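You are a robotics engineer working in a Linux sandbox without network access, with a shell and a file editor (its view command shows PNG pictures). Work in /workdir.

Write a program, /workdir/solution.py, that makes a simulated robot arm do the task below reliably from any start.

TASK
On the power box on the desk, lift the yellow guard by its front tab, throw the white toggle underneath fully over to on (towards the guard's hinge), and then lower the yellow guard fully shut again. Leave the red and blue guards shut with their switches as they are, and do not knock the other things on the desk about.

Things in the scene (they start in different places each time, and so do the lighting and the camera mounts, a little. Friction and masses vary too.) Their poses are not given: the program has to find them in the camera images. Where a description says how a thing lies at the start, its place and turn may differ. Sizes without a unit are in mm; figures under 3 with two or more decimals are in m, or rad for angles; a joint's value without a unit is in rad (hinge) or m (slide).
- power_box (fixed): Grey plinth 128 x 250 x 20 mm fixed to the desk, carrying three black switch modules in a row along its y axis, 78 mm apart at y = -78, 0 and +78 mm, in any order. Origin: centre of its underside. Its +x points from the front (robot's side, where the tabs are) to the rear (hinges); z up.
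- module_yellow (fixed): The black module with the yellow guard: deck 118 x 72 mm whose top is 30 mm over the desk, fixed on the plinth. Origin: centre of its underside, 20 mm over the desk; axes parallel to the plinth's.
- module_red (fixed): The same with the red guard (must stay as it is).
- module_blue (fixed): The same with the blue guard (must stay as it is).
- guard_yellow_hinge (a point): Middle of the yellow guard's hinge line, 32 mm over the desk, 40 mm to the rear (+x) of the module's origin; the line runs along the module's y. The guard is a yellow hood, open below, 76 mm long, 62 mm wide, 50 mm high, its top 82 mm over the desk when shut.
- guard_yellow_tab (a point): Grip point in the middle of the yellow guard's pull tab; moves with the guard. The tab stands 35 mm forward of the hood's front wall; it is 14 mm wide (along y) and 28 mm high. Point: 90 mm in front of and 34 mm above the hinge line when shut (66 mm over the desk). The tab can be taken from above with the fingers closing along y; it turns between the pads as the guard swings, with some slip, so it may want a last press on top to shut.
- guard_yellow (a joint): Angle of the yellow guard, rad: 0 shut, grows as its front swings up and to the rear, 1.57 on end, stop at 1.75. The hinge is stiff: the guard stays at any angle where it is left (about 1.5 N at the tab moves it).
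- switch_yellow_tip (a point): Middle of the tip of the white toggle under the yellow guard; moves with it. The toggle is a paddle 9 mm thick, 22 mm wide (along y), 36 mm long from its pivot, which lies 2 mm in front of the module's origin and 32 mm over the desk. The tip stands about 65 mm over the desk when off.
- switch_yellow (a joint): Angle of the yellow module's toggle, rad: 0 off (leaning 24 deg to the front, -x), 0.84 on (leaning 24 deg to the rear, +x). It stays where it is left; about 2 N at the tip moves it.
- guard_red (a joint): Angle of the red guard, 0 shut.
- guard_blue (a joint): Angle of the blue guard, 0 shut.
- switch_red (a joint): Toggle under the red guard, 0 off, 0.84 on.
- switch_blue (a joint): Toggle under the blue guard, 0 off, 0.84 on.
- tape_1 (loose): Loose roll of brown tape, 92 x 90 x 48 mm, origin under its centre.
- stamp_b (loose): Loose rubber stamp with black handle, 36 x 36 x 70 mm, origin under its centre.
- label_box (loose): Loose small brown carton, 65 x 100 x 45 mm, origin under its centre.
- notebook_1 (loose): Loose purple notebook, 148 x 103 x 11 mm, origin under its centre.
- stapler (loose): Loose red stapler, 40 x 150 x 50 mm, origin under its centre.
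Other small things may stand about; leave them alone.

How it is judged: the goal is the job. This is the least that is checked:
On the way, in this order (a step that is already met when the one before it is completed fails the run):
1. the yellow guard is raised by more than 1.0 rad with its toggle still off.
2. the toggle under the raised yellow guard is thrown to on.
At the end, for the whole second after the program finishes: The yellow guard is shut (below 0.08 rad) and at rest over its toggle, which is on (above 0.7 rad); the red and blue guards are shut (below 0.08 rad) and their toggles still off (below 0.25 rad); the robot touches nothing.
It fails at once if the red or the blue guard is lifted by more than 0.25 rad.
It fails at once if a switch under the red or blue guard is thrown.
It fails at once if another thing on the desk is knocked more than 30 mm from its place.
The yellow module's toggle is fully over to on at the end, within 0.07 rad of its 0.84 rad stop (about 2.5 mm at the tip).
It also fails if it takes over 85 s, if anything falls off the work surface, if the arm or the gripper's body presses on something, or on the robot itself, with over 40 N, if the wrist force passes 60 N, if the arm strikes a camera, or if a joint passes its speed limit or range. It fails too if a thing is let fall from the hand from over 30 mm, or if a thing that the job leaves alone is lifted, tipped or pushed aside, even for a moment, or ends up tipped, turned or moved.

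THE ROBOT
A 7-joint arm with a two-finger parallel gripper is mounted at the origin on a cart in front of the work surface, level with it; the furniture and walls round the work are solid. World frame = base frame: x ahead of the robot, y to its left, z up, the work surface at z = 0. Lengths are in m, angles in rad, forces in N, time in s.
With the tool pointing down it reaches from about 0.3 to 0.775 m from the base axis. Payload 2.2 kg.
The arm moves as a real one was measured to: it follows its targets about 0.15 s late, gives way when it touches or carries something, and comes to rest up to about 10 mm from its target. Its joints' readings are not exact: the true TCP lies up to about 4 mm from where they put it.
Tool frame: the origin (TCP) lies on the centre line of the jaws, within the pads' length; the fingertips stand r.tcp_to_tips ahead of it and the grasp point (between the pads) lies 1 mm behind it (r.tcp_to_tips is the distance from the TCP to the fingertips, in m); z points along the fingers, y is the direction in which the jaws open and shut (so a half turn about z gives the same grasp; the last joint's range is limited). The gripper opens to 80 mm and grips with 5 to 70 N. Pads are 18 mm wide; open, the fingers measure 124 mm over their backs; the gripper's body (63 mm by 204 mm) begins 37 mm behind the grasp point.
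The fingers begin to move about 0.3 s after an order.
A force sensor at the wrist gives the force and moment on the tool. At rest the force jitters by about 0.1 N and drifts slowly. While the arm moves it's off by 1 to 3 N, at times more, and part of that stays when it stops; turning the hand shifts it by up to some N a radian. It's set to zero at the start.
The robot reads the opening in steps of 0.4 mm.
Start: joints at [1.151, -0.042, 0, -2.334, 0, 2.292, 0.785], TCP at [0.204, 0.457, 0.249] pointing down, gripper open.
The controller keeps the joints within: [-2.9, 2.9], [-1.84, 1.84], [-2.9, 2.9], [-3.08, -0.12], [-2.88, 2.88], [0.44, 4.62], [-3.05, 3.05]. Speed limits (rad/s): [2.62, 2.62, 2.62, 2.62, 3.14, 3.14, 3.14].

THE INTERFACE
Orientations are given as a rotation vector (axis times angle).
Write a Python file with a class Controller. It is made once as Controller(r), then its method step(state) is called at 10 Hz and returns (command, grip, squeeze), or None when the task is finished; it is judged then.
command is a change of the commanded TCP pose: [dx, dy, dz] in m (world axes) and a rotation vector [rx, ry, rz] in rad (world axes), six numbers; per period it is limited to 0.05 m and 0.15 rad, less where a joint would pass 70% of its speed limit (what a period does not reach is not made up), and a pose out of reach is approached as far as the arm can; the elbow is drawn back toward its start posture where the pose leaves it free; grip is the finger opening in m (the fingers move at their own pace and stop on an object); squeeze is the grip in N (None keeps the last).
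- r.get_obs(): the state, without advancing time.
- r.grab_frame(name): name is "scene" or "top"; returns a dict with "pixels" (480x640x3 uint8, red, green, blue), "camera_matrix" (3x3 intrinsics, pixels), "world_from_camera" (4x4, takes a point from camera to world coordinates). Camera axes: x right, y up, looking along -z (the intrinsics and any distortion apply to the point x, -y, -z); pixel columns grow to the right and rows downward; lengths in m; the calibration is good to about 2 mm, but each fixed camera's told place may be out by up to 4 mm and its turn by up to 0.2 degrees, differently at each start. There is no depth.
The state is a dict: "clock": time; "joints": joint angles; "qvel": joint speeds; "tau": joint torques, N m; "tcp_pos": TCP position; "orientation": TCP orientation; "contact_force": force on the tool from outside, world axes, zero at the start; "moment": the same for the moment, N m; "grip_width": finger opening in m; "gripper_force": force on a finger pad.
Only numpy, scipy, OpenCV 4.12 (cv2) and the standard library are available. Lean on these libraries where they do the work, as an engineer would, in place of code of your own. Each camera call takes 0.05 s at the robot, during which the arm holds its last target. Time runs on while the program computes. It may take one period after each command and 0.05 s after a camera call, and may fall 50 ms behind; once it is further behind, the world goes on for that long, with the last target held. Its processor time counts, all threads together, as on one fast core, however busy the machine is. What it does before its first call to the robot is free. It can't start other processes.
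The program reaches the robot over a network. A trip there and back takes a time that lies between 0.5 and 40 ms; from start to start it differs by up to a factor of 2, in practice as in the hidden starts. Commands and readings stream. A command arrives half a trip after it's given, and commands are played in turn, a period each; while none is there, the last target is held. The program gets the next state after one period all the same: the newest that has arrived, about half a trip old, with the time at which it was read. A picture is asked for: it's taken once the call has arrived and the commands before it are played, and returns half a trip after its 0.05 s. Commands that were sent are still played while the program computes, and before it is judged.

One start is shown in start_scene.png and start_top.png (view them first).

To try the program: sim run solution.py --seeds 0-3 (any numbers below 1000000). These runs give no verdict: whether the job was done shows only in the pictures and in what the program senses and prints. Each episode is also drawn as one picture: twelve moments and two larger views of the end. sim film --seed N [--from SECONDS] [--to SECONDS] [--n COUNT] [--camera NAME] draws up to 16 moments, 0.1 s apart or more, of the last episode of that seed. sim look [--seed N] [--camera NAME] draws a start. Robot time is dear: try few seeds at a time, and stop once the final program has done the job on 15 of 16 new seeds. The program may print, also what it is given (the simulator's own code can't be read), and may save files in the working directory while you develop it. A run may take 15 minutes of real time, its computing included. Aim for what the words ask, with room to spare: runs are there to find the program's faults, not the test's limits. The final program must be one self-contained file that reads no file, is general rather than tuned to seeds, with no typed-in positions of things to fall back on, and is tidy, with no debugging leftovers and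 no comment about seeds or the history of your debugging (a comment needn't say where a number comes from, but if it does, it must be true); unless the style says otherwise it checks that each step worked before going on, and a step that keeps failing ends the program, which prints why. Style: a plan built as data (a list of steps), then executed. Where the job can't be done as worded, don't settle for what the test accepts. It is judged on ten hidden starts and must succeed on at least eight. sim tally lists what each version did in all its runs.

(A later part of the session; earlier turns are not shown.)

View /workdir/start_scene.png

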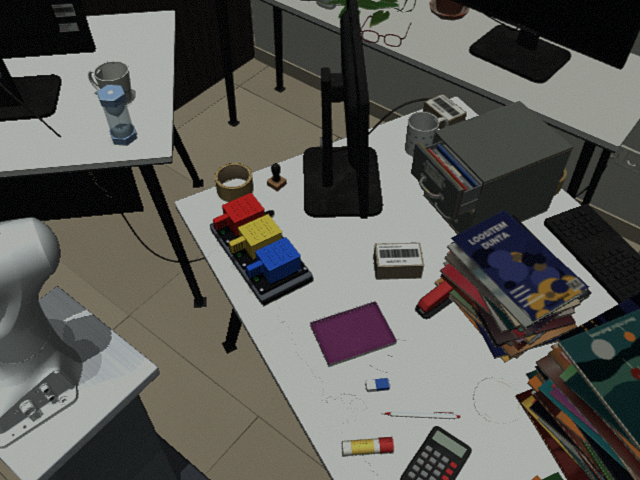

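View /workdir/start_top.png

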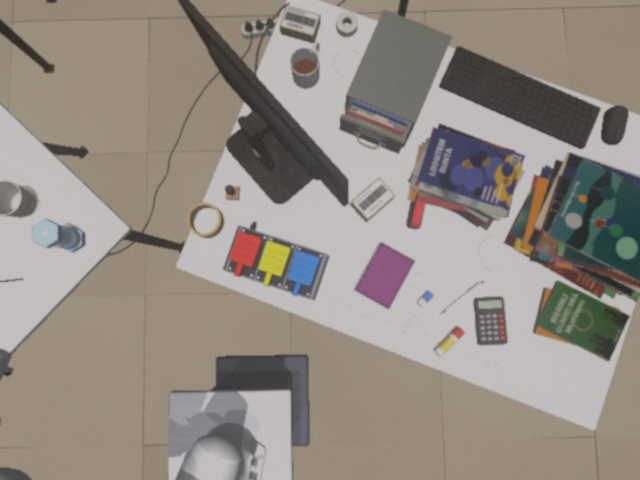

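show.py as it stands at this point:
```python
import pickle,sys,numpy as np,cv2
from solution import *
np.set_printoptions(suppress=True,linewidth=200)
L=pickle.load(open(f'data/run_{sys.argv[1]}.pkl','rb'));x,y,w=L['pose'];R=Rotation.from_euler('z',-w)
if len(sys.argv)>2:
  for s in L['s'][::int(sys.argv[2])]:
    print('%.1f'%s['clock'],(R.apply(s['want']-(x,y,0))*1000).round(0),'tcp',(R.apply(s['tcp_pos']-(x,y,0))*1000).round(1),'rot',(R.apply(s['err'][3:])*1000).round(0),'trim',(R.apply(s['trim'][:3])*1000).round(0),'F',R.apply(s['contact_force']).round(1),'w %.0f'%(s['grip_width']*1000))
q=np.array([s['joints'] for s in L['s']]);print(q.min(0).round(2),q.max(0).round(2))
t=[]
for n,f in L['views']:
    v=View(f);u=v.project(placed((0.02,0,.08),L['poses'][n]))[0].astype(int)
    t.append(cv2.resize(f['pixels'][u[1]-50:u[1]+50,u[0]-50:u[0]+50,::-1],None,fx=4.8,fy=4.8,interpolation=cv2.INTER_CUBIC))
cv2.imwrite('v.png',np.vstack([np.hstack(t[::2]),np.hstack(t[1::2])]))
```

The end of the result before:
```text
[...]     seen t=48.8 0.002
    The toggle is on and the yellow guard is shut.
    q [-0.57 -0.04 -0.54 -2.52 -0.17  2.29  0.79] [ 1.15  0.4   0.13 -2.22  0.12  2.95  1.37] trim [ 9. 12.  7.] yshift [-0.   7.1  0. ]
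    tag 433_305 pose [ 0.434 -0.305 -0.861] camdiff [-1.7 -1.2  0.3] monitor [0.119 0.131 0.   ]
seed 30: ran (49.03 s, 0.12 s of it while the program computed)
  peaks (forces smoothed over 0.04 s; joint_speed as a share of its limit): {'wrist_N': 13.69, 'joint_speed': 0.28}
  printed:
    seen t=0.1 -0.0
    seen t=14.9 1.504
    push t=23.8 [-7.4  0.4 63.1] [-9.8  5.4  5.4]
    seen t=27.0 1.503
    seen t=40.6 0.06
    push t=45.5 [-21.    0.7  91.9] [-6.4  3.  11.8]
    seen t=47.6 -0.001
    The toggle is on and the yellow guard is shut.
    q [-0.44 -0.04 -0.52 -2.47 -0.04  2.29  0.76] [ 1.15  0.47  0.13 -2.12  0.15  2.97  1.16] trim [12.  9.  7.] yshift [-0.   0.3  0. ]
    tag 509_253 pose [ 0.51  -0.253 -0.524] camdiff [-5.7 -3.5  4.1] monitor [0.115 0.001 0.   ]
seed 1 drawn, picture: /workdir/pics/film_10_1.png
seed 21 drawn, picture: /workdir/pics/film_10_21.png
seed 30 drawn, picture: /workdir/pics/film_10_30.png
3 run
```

View /workdir/pics/film_10_30.png

```bash
cd /workdir; sed -i 's/fx=4.8,fy=4.8/fx=4,fy=4/' show.py; python3 show.py 433_305 3; sim film --seed 30 --from 9 --to 13.5 --n 6 --camera top
```

View /workdir/v.png

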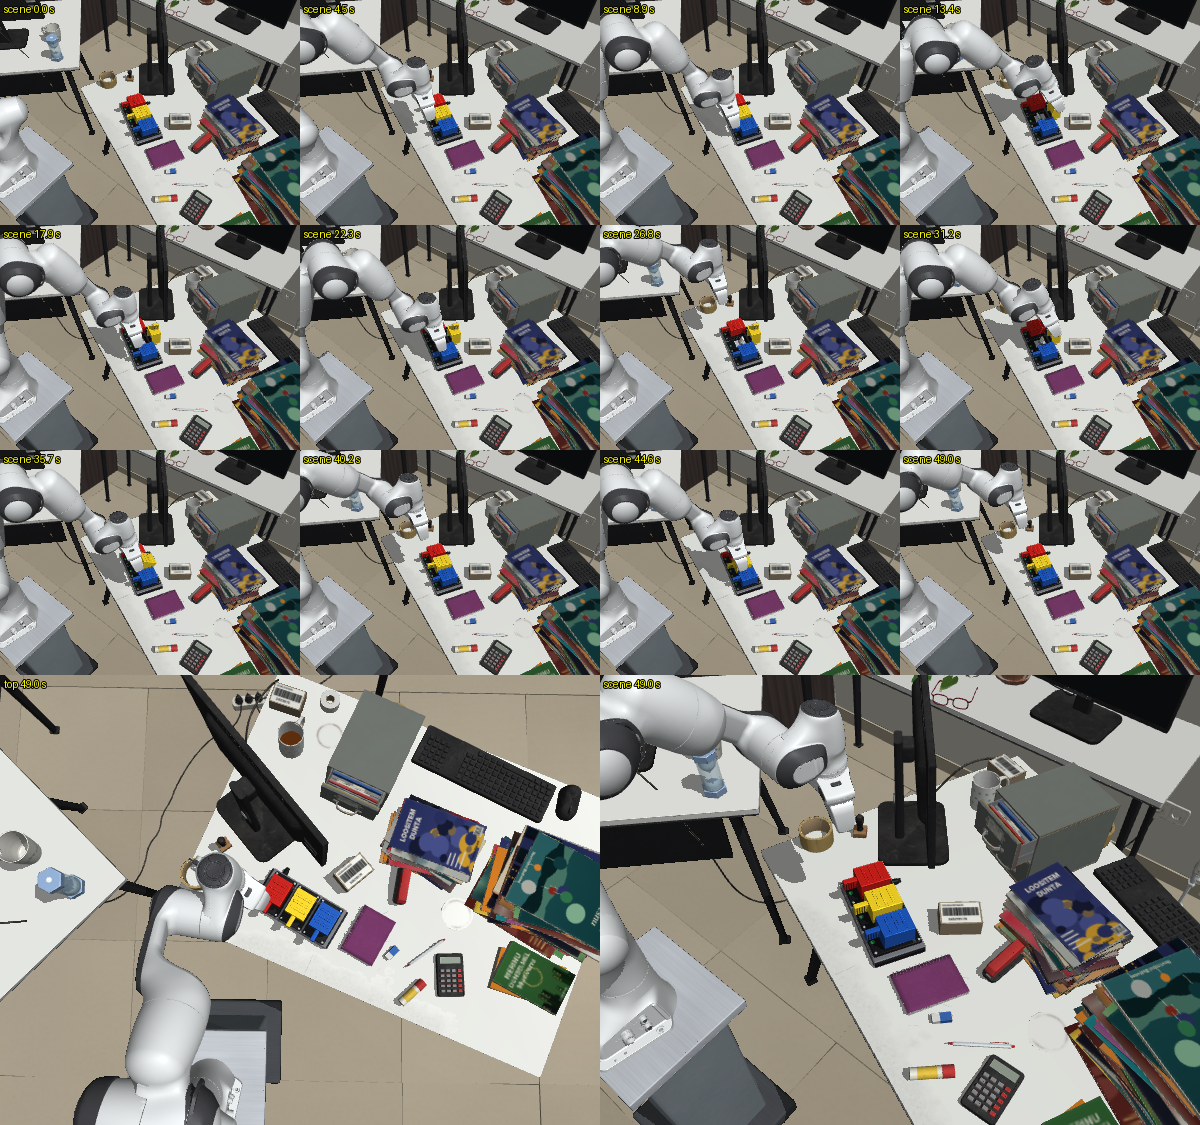

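```text
0.0 [-727.  321.  248.] tcp [-727.   320.9  248.3] rot [0. 0. 0.] trim [0. 0. 0.] F [0. 0. 0.] w 81
0.5 [-720.  324.  248.] tcp [-727.   321.   248.3] rot [ -0.  -0. -17.] trim [0. 0. 0.] F [-0.2  0.1  0.2] w 62
0.8 [-685.  336.  245.] tcp [-717.8  324.8  248. ] rot [  1.  -0. -85.] trim [0. 0. 0.] F [-0.8  0.3 -0.6] w 50
1.1 [-621.  352.  241.] tcp [-675.3  339.   245.3] rot [   8.   -1. -152.] trim [0. 0. 0.] F [ 0.3  0.6 -1.5] w 50
1.4 [-532.  360.  235.] tcp [-605.2  353.3  241. ] rot [  18.   -4. -210.] trim [0. 0. 0.] F [-2.4  2.6 -0.2] w 50
1.7 [-427.  348.  227.] tcp [-512.5  357.7  234.8] rot [  21.  -12. -247.] trim [0. 0. 0.] F [-0.7  1.9  0.9] w 50
2.0 [-320.  310.  219.] tcp [-406.6  341.2  227.3] rot [  17.  -18. -267.] trim [0. 0. 0.] F [-0.9  0.   0.4] w 50
2.3 [-226.  250.  211.] tcp [-301.8  298.8  219.3] rot [  13.  -22. -267.] trim [0. 0. 0.] F [-0.9  2.   2.2] w 50
2.6 [-155.  176.  204.] tcp [-212.2  234.8  211.4] rot [   8.  -24. -248.] trim [0. 0. 0.] F [0.7 0.5 0.4] w 50
2.9 [-108.  104.  198.] tcp [-146.6  161.1  204.2] rot [   3.  -25. -210.] trim [0. 0. 0.] F [-0.5 -2.8 -0.5] w 50
3.2 [-83.  47. 193.] tcp [-105.8   92.   198.4] rot [  -2.  -26. -158.] trim [0. 0. 0.] F [ 0.7 -0.2 -0.5] w 50
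3.5 [-73.  14. 190.] tcp [-84.6  39.5 194.3] rot [ -4. -25. -94.] trim [0. 0. 0.] F [-0.9 -0.5 -0.7] w 50
3.8 [-70.   7. 187.] tcp [-75.9  10.5 192.2] rot [ -5. -23. -27.] trim [0. 0. 0.] F [ 0.4 -2.1 -0.5] w 50
4.1 [-65.   7. 154.] tcp [-75.4   7.6 188.3] rot [ -1. -19. -13.] trim [0. 0. 0.] F [ 1.  -0.6  1. ] w 50
4.4 [-58.   7. 113.] tcp [-72.7   6.6 153.5] rot [ 12. -15.   4.] trim [0. 0. 0.] F [ 1.3 -0.9  1.3] w 50
4.7 [-56.   7. 103.] tcp [-66.9   5.6 112. ] rot [ 18. -14.   7.] trim [0. 0. 0.] F [ 0.  -0.2 -0.6] w 50
5.0 [-56.   7. 103.] tcp [-62.    6.7 103.7] rot [ 16. -13.   8.] trim [ 1.  0. -0.] F [ 0.3 -0.2  0.3] w 50
5.3 [-56.   7. 103.] tcp [-60.4   7.2 103.8] rot [  8. -11.   9.] trim [ 4.  0. -0.] F [ 0.6 -0.8  0.1] w 50
5.6 [-56.   7. 103.] tcp [-57.9   7.2 104.3] rot [-0. -5.  6.] trim [ 6.  0. -1.] F [ 0.1 -0.2  0. ] w 50
5.9 [-56.   7. 103.] tcp [-56.9   7.7 104.2] rot [-6. -2.  5.] trim [ 7. -0. -1.] F [ 0.  -0.5 -0.1] w 50
6.2 [-56.   7.  93.] tcp [-56.7   8.2 103.9] rot [-10.  -2.   5.] trim [ 7. -0. -1.] F [ 0.  -1.   0.4] w 50
6.5 [-56.   7.  73.] tcp [-57.5   7.6  93.7] rot [-8. -3.  5.] trim [ 7. -0. -1.] F [ 1.1 -0.3  0.6] w 50
6.8 [-56.   7.  63.] tcp [-58.4   6.8  72.7] rot [-2. -2.  3.] trim [ 7. -0. -1.] F [-0.1 -0.6 -0.3] w 50
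7.1 [-56.   7.  63.] tcp [-56.8   7.2  64. ] rot [-2. -1.  3.] trim [ 7. -0. -1.] F [ 0.5 -0.2 -0.8] w 50
7.4 [-56.   7.  63.] tcp [-56.2   7.7  64.2] rot [-6. -1.  4.] trim [ 7. -0. -1.] F [ 0.6 -0.7  0.3] w 50
7.7 [-56.   7.  63.] tcp [-56.1   7.5  64.1] rot [-7. -2. -1.] trim [ 7. -0. -1.] F [ 0.4 -0.8  0.2] w 50
8.0 [-56.   7.  63.] tcp [-56.    7.4  64. ] rot [-7. -2. -6.] trim [ 7. -0. -1.] F [ 0.3 -0.8  0. ] w 35
8.3 [-56.   7.  63.] tcp [-55.4   0.7  63.2] rot [-3. -3. -3.] trim [ 7. -0. -1.] F [-4.1 -7.5  7.6] w 14
8.6 [-55.   1.  66.] tcp [-55.3   0.4  63.2] rot [-4. -4. -3.] trim [ 3. -3. -0.] F [-4.3 -1.3  6.2] w 14
8.9 [-52.   1.  74.] tcp [-55.3   0.4  63.4] rot [-5. -5. -6.] trim [ 1. -3.  1.] F [-1.7 -0.1 -0.2] w 14
9.2 [-46.   1.  85.] tcp [-53.9   0.4  66.8] rot [ -6. -14. -10.] trim [ 1. -2.  5.] F [-4.7 -0.3 -3. ] w 14
9.5 [-36.   1.  99.] tcp [-46.    0.4  83.1] rot [-10. -10. -10.] trim [ 2. -2.  7.] F [ 0.7  0.6 -3.6] w 14
9.8 [-21.   1. 112.] tcp [-34.4   0.4  98.8] rot [-12. -16.  -9.] trim [ 4. -2.  7.] F [-0.7 -1.4 -3.1] w 14
10.1 [ -4.   1. 123.] tcp [-19.1   0.3 112.6] rot [-12. -29.  -9.] trim [ 6. -3.  6.] F [-0.7 -2.1 -2.3] w 14
10.4 [ 16.   1. 130.] tcp [ -2.9   0.2 122.8] rot [ -8. -49.  -9.] trim [ 9. -3.  2.] F [ 1.9  0.7 -9.2] w 14
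10.7 [ 34.   1. 133.] tcp [ 14.7   0.2 129.5] rot [ -3. -64.  -7.] trim [12. -2. -1.] F [-2.  -0.2 -2.7] w 14
11.0 [ 50.   1. 132.] tcp [ 34.9   0.1 132.5] rot [ -2. -53.  -6.] trim [14. -2. -2.] F [-2.4 -0.  -0.7] w 14
11.3 [ 62.   1. 131.] tcp [ 52.4  -0.  131.8] rot [ -3. -38.  -5.] trim [14. -1. -2.] F [-2.1  0.6  0.2] w 14
11.6 [ 68.   1. 129.] tcp [ 64.7  -0.  129.5] rot [ -3. -23.  -5.] trim [14. -1. -2.] F [-2.2  0.   0.8] w 14
11.9 [ 69.   1. 129.] tcp [ 70.9  -0.  127.7] rot [-1. -9. -4.] trim [14. -0. -2.] F [-1.9 -0.6  1.2] w 14
12.2 [ 69.   1. 129.] tcp [ 71.7   0.  127.4] rot [ 0. -5. -4.] trim [13. -0. -2.] F [-1.7 -0.7  0.6] w 14
12.5 [ 69.   1. 129.] tcp [ 71.7   0.  127.4] rot [ 1. -5. -3.] trim [13. -0. -2.] F [-1.6 -0.8  0.5] w 14
12.8 [ 69.   1. 129.] tcp [ 72.8   0.1 128.2] rot [-0.  1. -4.] trim [13. -0. -2.] F [ 0.9 -0.6  0.4] w 19
13.1 [ 69.   1. 129.] tcp [ 73.5   0.1 128.4] rot [-1.  4. -4.] trim [13. -0. -2.] F [ 0.5 -0.6  0.1] w 48
13.4 [ 65.   1. 140.] tcp [ 73.5   0.1 128.4] rot [-1.  5. -4.] trim [13. -0. -2.] F [ 0.2 -0.6 -0.1] w 50
13.7 [ 53.   1. 178.] tcp [ 77.1   2.1 136.7] rot [-2. 20. -7.] trim [13. -0. -2.] F [ 0.6 -1.8 -0.7] w 50
14.0 [ 46.   6. 191.] tcp [ 72.9   4.7 177.1] rot [ -9.  55. -11.] trim [13. -0. -2.] F [ 0.4  0.4 -0.5] w 50
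14.3 [ 10.  73. 202.] tcp [ 58.7  13.2 186.8] rot [ -7. 153. -11.] trim [13. -0. -2.] F [ 1.  -2.4 -0.2] w 50
14.6 [-45. 145. 216.] tcp [ 16.6  92.  197.2] rot [ -4. 185. -28.] trim [13. -0. -2.] F [ 0.7 -0.  -1. ] w 50
14.9 [-60. 161. 220.] tcp [-36.8 154.7 213.1] rot [  2.  85. -27.] trim [13. -0. -2.] F [-2.   1.5  0.9] w 50
15.4 [-58. 154. 219.] tcp [-46.9 161.6 214.5] rot [  6.  46. -19.] trim [13. -0. -2.] F [ 0.4 -0.3 -0. ] w 50
15.7 [-46.  79. 205.] tcp [-42.6 150.6 212.5] rot [10. -3. -1.] trim [13. -0. -2.] F [1.1 2.8 0.7] w 45
16.0 [-45.   7. 191.] tcp [-26.2  63.8 193.9] rot [ 18. -45.  29.] trim [13. -0. -2.] F [-1.1 -1.1 -1.6] w 15
16.3 [-45.   1. 179.] tcp [-30.6   2.2 182.9] rot [ 7. -7. 27.] trim [13. -0. -2.] F [ 0.4 -1.6 -1.7] w 0
16.6 [-45.   1. 137.] tcp [-37.6   1.3 175.2] rot [ 2.  6. 19.] trim [13. -0. -2.] F [ 0.5 -1.3  0.5] w 0
16.9 [-45.   1. 103.] tcp [-41.3   0.3 132.4] rot [ 8.  6. 14.] trim [13. -0. -2.] F [ 0.1 -2.1  1.2] w 0
17.2 [-45.   1. 100.] tcp [-41.1  -0.2  99.2] rot [11. 10. 10.] trim [13. -0. -2.] F [ 1.4 -0.  -0.3] w 0
17.5 [-45.   1. 100.] tcp [-38.3   0.6  99. ] rot [ 9. 15. 10.] trim [10. -0. -1.] F [ 0.6 -0.5 -0.1] w 0
17.8 [-45.   1. 100.] tcp [-38.6   1.4  98.9] rot [ 6. 14.  8.] trim [ 6. -1. -1.] F [ 0.6 -0.8  0. ] w 0
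18.1 [-45.   1. 100.] tcp [-40.    1.2  97.9] rot [ 5. 10.  1.] trim [ 3. -1.  0.] F [ 0.7 -0.3  0.4] w 0
18.4 [-45.   1. 100.] tcp [-41.7   1.   96.7] rot [ 4.  6. -4.] trim [ 1. -1.  2.] F [ 0.6 -0.9  0.2] w 0
18.7 [-45.   1. 100.] tcp [-42.5   1.1  97.1] rot [ 2.  6. -4.] trim [-1. -1.  4.] F [ 0.4 -0.7  0.3] w 0
19.0 [-45.   1.  94.] tcp [-43.7   1.   99.2] rot [-2.  7. -2.] trim [-1. -1.  5.] F [ 0.4 -0.2  0. ] w 0
19.3 [-45.   1.  74.] tcp [-48.   -0.1  96.7] rot [-0. -1. -1.] trim [-1. -1.  5.] F [ 1.1 -0.1 -0. ] w 0
19.6 [-45.   1.  62.] tcp [-53.9  -1.7  79.9] rot [  4. -17.  -2.] trim [-1. -1.  5.] F [ 0.1 -0.1 -0.2] w 0
19.9 [-45.   1.  62.] tcp [-53.9  -1.8  68. ] rot [  4. -15.  -2.] trim [-1. -1.  5.] F [ 1.2 -0.4 -0.3] w 0
20.2 [-45.   1.  62.] tcp [-52.6  -1.4  68.7] rot [  3. -13.  -2.] trim [ 3. -0.  1.] F [ 0.3 -0.8 -0.1] w 0
20.5 [-45.   1.  62.] tcp [-49.1  -0.4  66.3] rot [ 1. -6. -3.] trim [ 7.  1. -3.] F [ 0.6 -0.7  0.1] w 0
20.8 [-45.   1.  62.] tcp [-45.8   0.5  62.3] rot [ 1. -2. -3.] trim [ 7.  1. -4.] F [ 0.8 -0.5 -0.1] w 0
21.1 [-45.   1.  62.] tcp [-44.8   0.7  61.7] rot [ 0. -1. -3.] trim [ 7.  1. -4.] F [ 0.6 -0.5  0.3] w 0
21.4 [-39.   1.  62.] tcp [-44.    0.8  62. ] rot [-0.  0. -3.] trim [ 7.  1. -4.] F [ 0.1 -1.1  0.5] w 0
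21.7 [-33.   1.  62.] tcp [-37.7   0.6  62.5] rot [-2.  7.  1.] trim [ 7.  1. -4.] F [-0.1 -0.9 -0.1] w 0
22.0 [-27.   1.  62.] tcp [-31.1   0.9  62.2] rot [-3. 13.  3.] trim [ 7.  1. -4.] F [ 0.7 -0.7 -0.2] w 0
22.3 [-21.   1.  62.] tcp [-27.2   0.9  63.1] rot [-5. 18.  3.] trim [ 7.  1. -4.] F [-2.1 -1.2  1.8] w 0
22.6 [-15.   1.  62.] tcp [-20.1   1.1  63.2] rot [-7. 25.  2.] trim [ 7.  1. -4.] F [-1.6 -0.7  1.4] w 0
22.9 [-9.  1. 62.] tcp [-14.1   1.2  63.3] rot [-8. 29.  2.] trim [ 7.  1. -4.] F [-2.1 -0.7  2.5] w 0
23.2 [-3.  1. 62.] tcp [-7.6  1.2 63. ] rot [-8. 30.  3.] trim [ 7.  1. -4.] F [-1.4 -1.1  1.9] w 0
23.5 [ 3.  1. 62.] tcp [-6.4  1.2 62.9] rot [-5. 20.  2.] trim [ 7.  1. -4.] F [-6.5 -0.9  3.9] w 0
23.8 [ 3.  1. 62.] tcp [-6.1  1.2 63. ] rot [-3. 10.  2.] trim [ 7.  1. -4.] F [-9.9 -1.2  4.6] w 0
24.1 [-3.  1. 63.] tcp [-6.1  1.2 63. ] rot [-3.  9.  2.] trim [ 7.  1. -4.] F [-9.4 -1.3  4.8] w 0
24.4 [-21.   1.  66.] tcp [-6.6  1.3 62.7] rot [-3.  8.  2.] trim [ 7.  1. -4.] F [-4.7 -1.9  6.2] w 0
24.7 [-27.   1.  67.] tcp [-15.5   1.6  57.7] rot [-2. -5. -2.] trim [ 7.  1. -4.] F [-0.  -0.5  0.2] w 0
25.0 [-28.   1.  74.] tcp [-19.4   1.4  58.9] rot [-3. -3. -4.] trim [ 7.  1. -4.] F [ 0.7 -0.3  0.2] w 0
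25.3 [-33.   1. 107.] tcp [-17.7   2.   67.2] rot [-7. 10. -3.] trim [ 7.  1. -4.] F [ 1.3 -0.8 -1.5] w 0
25.6 [-41.   1. 150.] tcp [-18.2   3.1 102.4] rot [-15.  32.  -4.] trim [ 7.  1. -4.] F [ 1.4 -0.3  1. ] w 0
25.9 [-46.   1. 183.] tcp [-25.7   2.9 148.8] rot [-15.  31.  -5.] trim [ 7.  1. -4.] F [ 0.1 -0.4  0.8] w 0
26.2 [-47.   7. 191.] tcp [-33.1   2.1 179.3] rot [-15.  33.  -6.] trim [ 7.  1. -4.] F [ 0.3 -1.3  0.6] w 0
26.5 [-47.  79. 205.] tcp [-37.7  12.6 185.4] rot [-15.  73. -16.] trim [ 7.  1. -4.] F [ 1.4 -2.4 -0.5] w 0
26.8 [-58. 154. 219.] tcp [-46.5  94.8 209.1] rot [-21.  89. -31.] trim [ 7.  1. -4.] F [ 0.8 -1.2 -0.5] w 0
27.1 [-60. 161. 220.] tcp [-56.7 159.  217.8] rot [-19.  48. -28.] trim [ 7.  1. -4.] F [-0.4 -0.6  1. ] w 0
27.5 [-46. 144. 216.] tcp [-54.6 160.1 216.2] rot [-14.   1. -20.] trim [ 7.  1. -4.] F [ 0.4 -0.6  0.2] w 0
27.8 [  3.  72. 202.] tcp [-38.2 137.3 214.6] rot [ -14. -130.   10.] trim [ 7.  1. -4.] F [ 0.7  0.8 -0.3] w 15
28.1 [ 35.   6. 191.] tcp [ 14.8  55.3 196.6] rot [ -14. -118.   29.] trim [ 7.  1. -4.] F [ 0.6 -2.4 -0.1] w 45
28.4 [ 42.   1. 182.] tcp [ 39.3   1.3 185.8] rot [-15. -23.  25.] trim [ 7.  1. -4.] F [ 0.6 -2.  -0.2] w 50
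28.7 [ 52.   1. 168.] tcp [ 41.6   1.5 179. ] rot [-18. -10.  17.] trim [ 7.  1. -4.] F [-0.3 -1.5 -0.3] w 50
29.0 [ 52.   1. 168.] tcp [ 50.3   3.2 163.8] rot [-17.  -9.  14.] trim [ 7.  1. -4.] F [ 0.7 -0.5 -0.4] w 50
29.3 [ 52.   1. 168.] tcp [ 52.3   3.6 164.6] rot [-17.  -6.  13.] trim [ 8. -1. -1.] F [ 0.7 -1.3  0.4] w 50
29.6 [ 52.   1. 168.] tcp [ 53.4   1.9 165.3] rot [-12.  -3.   7.] trim [ 7. -2.  0.] F [ 0.9 -1.1  0.3] w 50
29.9 [ 52.   1. 168.] tcp [ 54.1   0.5 165.6] rot [-3. -1. -1.] trim [ 6. -2.  2.] F [ 0.2 -0.7  0.1] w 50
30.2 [ 52.   1. 168.] tcp [ 54.3   0.2 165.8] rot [ 0.  1. -7.] trim [ 5. -2.  3.] F [ 0.6 -0.7  0. ] w 50
30.5 [ 52.   1. 168.] tcp [ 54.4   0.3 166.1] rot [ 1.  1. -9.] trim [ 4. -1.  4.] F [ 0.9 -0.5  0.2] w 50
30.8 [ 56.   1. 156.] tcp [ 54.6   0.7 167.3] rot [ 1.  3. -9.] trim [ 4. -1.  4.] F [ 0.6 -0.9  0. ] w 50
31.1 [ 63.   1. 135.] tcp [ 53.3  -0.8 160.7] rot [ 4. -5. -8.] trim [ 4. -1.  4.] F [ 0.1 -0.9  0.2] w 50
31.4 [ 64.   1. 130.] tcp [ 56.4  -1.5 138.7] rot [  5.  -6. -10.] trim [ 4. -1.  4.] F [ 0.8 -1.7  0.2] w 50
31.7 [ 64.   1. 130.] tcp [ 60.6  -1.  134.7] rot [  5.  -3. -10.] trim [ 4. -1.  3.] F [ 0.4 -0.8  0.5] w 50
32.0 [ 64.   1. 130.] tcp [ 60.8  -0.9 134.7] rot [  5.  -2. -11.] trim [ 7. -0.  1.] F [ 0.4 -0.9  0.8] w 50
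32.3 [ 64.   1. 130.] tcp [ 62.5  -0.3 131.9] rot [  6.  -1. -10.] trim [ 8.  1. -1.] F [ 0.2 -1.2 -0.2] w 50
32.6 [ 64.   1. 130.] tcp [ 64.4   0.3 130. ] rot [ 5.  0. -7.] trim [ 8.  1. -2.] F [ 0.3 -0.5  0.1] w 50
32.9 [ 64.   1. 130.] tcp [ 64.8   0.3 129.9] rot [ 5.  1. -6.] trim [ 8.  1. -2.] F [ 0.5 -0.9  0.3] w 50
33.2 [ 64.   1. 130.] tcp [ 64.8   0.3 130. ] rot [ 6.  1. -6.] trim [ 8.  1. -2.] F [ 0.7 -1.   0.4] w 45
33.5 [ 64.   1. 130.] tcp [ 64.8   0.3 130. ] rot [ 6.  1. -6.] trim [ 8.  1. -2.] F [ 0.6 -0.8  0.5] w 15
33.8 [ 63.  -0. 130.] tcp [ 64.9   0.  130. ] rot [ 7.  6. -5.] trim [ 8.  1. -1.] F [-0.  -1.2  0.5] w 14
34.1 [ 57.  -0. 131.] tcp [ 65.  -0. 130.] rot [ 6. 23. -4.] trim [ 8.  0. -1.] F [-0.4 -1.   1.1] w 14
34.4 [ 45.  -0. 133.] tcp [ 64.8  -0.  129.9] rot [ 4. 54. -1.] trim [ 5.  0. -0.] F [ 1.6 -1.4  2.3] w 14
34.7 [ 29.   0. 132.] tcp [ 59.3   0.1 131. ] rot [-1. 89.  7.] trim [ 0. -0.  1.] F [ 4.7 -1.8  3. ] w 14
35.0 [ 10.  -0. 128.] tcp [ 37.5   0.1 132.9] rot [ 0. 90.  9.] trim [-5. -2.  2.] F [ 3.  -2.4  4.7] w 14
35.3 [ -9.  -0. 120.] tcp [ 10.8   0.2 128.9] rot [ 2. 78.  9.] trim [-9. -2.  2.] F [ 2.7 -1.6  4.1] w 14
35.6 [-26.  -0. 108.] tcp [-13.2   0.2 118.7] rot [ 2. 61.  7.] trim [-10.  -2.   2.] F [ 1.7 -0.2  2.7] w 14
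35.9 [-39.   0.  95.] tcp [-30.6   0.2 106.7] rot [ 1. 53.  6.] trim [-7. -2. -1.] F [ 8.5 -0.2 -4.6] w 14
36.2 [-48.  -0.  81.] tcp [-43.1   0.3  93.9] rot [ 1. 38.  5.] trim [-5. -1. -3.] F [3.9 0.4 0.7] w 14
36.5 [-53.   0.  70.] tcp [-52.6   0.3  79.8] rot [ 3. 16.  4.] trim [-5. -1. -4.] F [ 1.8 -0.3  1.3] w 14
36.8 [-56.  -0.  64.] tcp [-57.7   0.3  69.8] rot [ 5. -5.  4.] trim [-3. -0. -5.] F [5.  0.2 0.5] w 14
37.1 [-56.   0.  63.] tcp [-60.    0.3  64.1] rot [  7. -16.   4.] trim [-1.  0. -6.] F [3.1 0.2 1.1] w 14
37.4 [-56.   0.  63.] tcp [-60.4   0.3  62.8] rot [  8. -18.   4.] trim [-1.  1. -6.] F [ 2.2 -0.4  1.4] w 14
37.7 [-56.   0.  63.] tcp [-60.4   0.3  62.8] rot [  7. -18.   4.] trim [-0.  1. -6.] F [ 1.4 -0.3  1.5] w 14
38.0 [-56.   0.  63.] tcp [-60.8   0.2  62.1] rot [  8. -19.   4.] trim [-0.  1. -6.] F [ 0.5 -0.8  0.6] w 19
38.3 [-56.   0.  63.] tcp [-61.7  -0.2  60.3] rot [  9. -23.   4.] trim [-0.  1. -6.] F [ 0.4 -0.7  0.3] w 48
38.6 [-57.   0.  70.] tcp [-61.7  -0.2  60.3] rot [  8. -23.   4.] trim [-0.  1. -6.] F [ 0.7 -0.6 -0.1] w 50
38.9 [-62.   0. 104.] tcp [-59.6   0.8  63. ] rot [  6. -17.   3.] trim [-0.  1. -6.] F [-0.3 -1.7 -0.6] w 50
39.2 [-70.   0. 149.] tcp [-55.    3.5  96.8] rot [-0.  2.  1.] trim [-0.  1. -6.] F [-0.2 -1.4  0.7] w 50
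39.5 [-75.   0. 183.] tcp [-62.9   2.9 145.3] rot [-1.  1. -2.] trim [-0.  1. -6.] F [ 0.1 -1.5 -0.2] w 50
39.8 [-74.   6. 191.] tcp [-70.1   1.7 177. ] rot [-1.  0. -4.] trim [-0.  1. -6.] F [ 0.2 -0.4  0.8] w 50
40.1 [-61.  77. 205.] tcp [-72.2  10.5 184.1] rot [ -4.   4. -14.] trim [-0.  1. -6.] F [ 0.5 -3.   0.3] w 50
40.4 [-60. 153. 219.] tcp [-66.7  90.9 208.2] rot [-17.  24. -26.] trim [-0.  1. -6.] F [ 1.2 -3.  -0.3] w 50
40.7 [-60. 160. 220.] tcp [-65.8 159.2 215.3] rot [-25.   8. -19.] trim [-0.  1. -6.] F [0.6 0.8 0.2] w 50
41.1 [-51. 137. 211.] tcp [-62.9 160.3 213.9] rot [-21. -15. -11.] trim [-0.  1. -6.] F [ 0.3 -0.6  0.1] w 50
41.4 [-25.  50. 179.] tcp [-51.6 128.2 204.1] rot [ -8. -79.  17.] trim [-0.  1. -6.] F [0.4 1.  0.9] w 35
41.7 [-18.   0. 160.] tcp [-25.7  33.5 167.4] rot [ -6. -73.  33.] trim [-0.  1. -6.] F [ 0.5 -1.3 -0.6] w 5
42.0 [-18.   0. 129.] tcp [-22.9  -0.3 152.8] rot [-10. -41.  23.] trim [-0.  1. -6.] F [ 1.  -0.7  0.7] w 0
42.3 [-18.   0. 112.] tcp [-26.7  -0.5 122.5] rot [ -8. -40.  20.] trim [-0.  1. -6.] F [ 1.4 -1.2 -0.5] w 0
42.6 [-18.   0. 112.] tcp [-24.8  -0.  104.8] rot [ -9. -34.  19.] trim [ 1.  1. -4.] F [ 0.4 -1.5  0.1] w 0
42.9 [-18.   0. 112.] tcp [-21.6   0.9 106.9] rot [ -9. -25.  15.] trim [ 4.  0. -1.] F [ 0.2 -0.8  0.5] w 0
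43.2 [-18.   0. 112.] tcp [-18.6   1.8 108.7] rot [ -6. -11.   1.] trim [ 5. -1.  2.] F [-0.1 -0.7  0.4] w 0
43.5 [-18.   0. 112.] tcp [-17.3   1.9 109.4] rot [-3. -4. -8.] trim [ 4. -2.  3.] F [ 0.3 -0.8  0.1] w 0
43.8 [-18.   0. 112.] tcp [-16.2   0.6 111. ] rot [ -1.   0. -10.] trim [ 4. -2.  4.] F [ 0.2 -1.  -0.3] w 0
44.1 [-18.   0. 112.] tcp [-15.8   0.3 111.7] rot [ -0.   2. -10.] trim [ 3. -3.  4.] F [ 0.6 -0.8 -0. ] w 0
44.4 [-18.   0. 112.] tcp [-15.8   0.3 111.8] rot [ -0.   2. -10.] trim [ 3. -3.  4.] F [ 0.4 -0.8 -0.2] w 0
44.7 [-18.   0. 106.] tcp [-16.    0.2 111.6] rot [  0.   1. -10.] trim [ 3. -3.  4.] F [ 0.7 -0.3  0. ] w 0
45.0 [-18.   0. 100.] tcp [-18.8  -0.5 109.5] rot [  2.  -3. -10.] trim [ 3. -3.  4.] F [ 0.6 -1.2  0.1] w 0
45.3 [-18.   0.  94.] tcp [-20.7  -0.9 106.5] rot [  2.  -2. -10.] trim [ 3. -3.  4.] F [ 0.9 -0.8  0.1] w 0
45.6 [-18.   0.  88.] tcp [-21.2  -1.   99.9] rot [  2.  -2. -10.] trim [ 3. -3.  4.] F [ 0.4 -1.1  0.1] w 0
45.9 [-18.   0.  82.] tcp [-21.9  -1.2  94.5] rot [ 2. -3. -9.] trim [ 3. -3.  4.] F [-1.  -0.2  1.5] w 0
46.2 [-18.   0.  78.] tcp [-22.4  -1.3  91.7] rot [ 2. -4. -9.] trim [ 3. -3.  4.] F [-5.6 -1.5 10.8] w 0
46.5 [-18.   0.  78.] tcp [-22.4  -1.3  91.7] rot [ 2. -4. -9.] trim [ 3. -3.  4.] F [-5.6 -1.9 12. ] w 0
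46.8 [-21.   0.  94.] tcp [-22.4  -1.3  91.6] rot [ 2. -4. -9.] trim [ 3. -3.  4.] F [-5.8 -2.1 12.6] w 0
47.1 [-28.   0. 134.] tcp [-19.9  -0.5  97.2] rot [ -1.   7. -10.] trim [ 3. -3.  4.] F [0.7 0.2 0.2] w 0
47.4 [-35.   0. 174.] tcp [-17.1   0.7 138.5] rot [ -8.  34. -10.] trim [ 3. -3.  4.] F [ 2.3 -1.3 -0.5] w 0
47.7 [-38.   0. 190.] tcp [-26.7  -0.3 179.5] rot [ -9.  32. -10.] trim [ 3. -3.  4.] F [ 0.3 -1.1  1.4] w 0
48.0 [-39.  49. 199.] tcp [-32.1   1.  192.2] rot [ -9.  59. -11.] trim [ 3. -3.  4.] F [ 0.7 -2.   0. ] w 0
48.3 [-53. 136. 216.] tcp [-41.8  61.2 207.2] rot [-13.  92. -23.] trim [ 3. -3.  4.] F [ 1.2 -0.3 -0.3] w 0
48.6 [-60. 160. 220.] tcp [-59.4 143.8 225. ] rot [ -7.  63. -29.] trim [ 3. -3.  4.] F [-0.1  1.1  0.5] w 0
[-0.57 -0.04 -0.54 -2.52 -0.17  2.29  0.79] [ 1.15  0.4   0.13 -2.22  0.12  2.95  1.37]
picture: /workdir/pics/part_0_30.png
```

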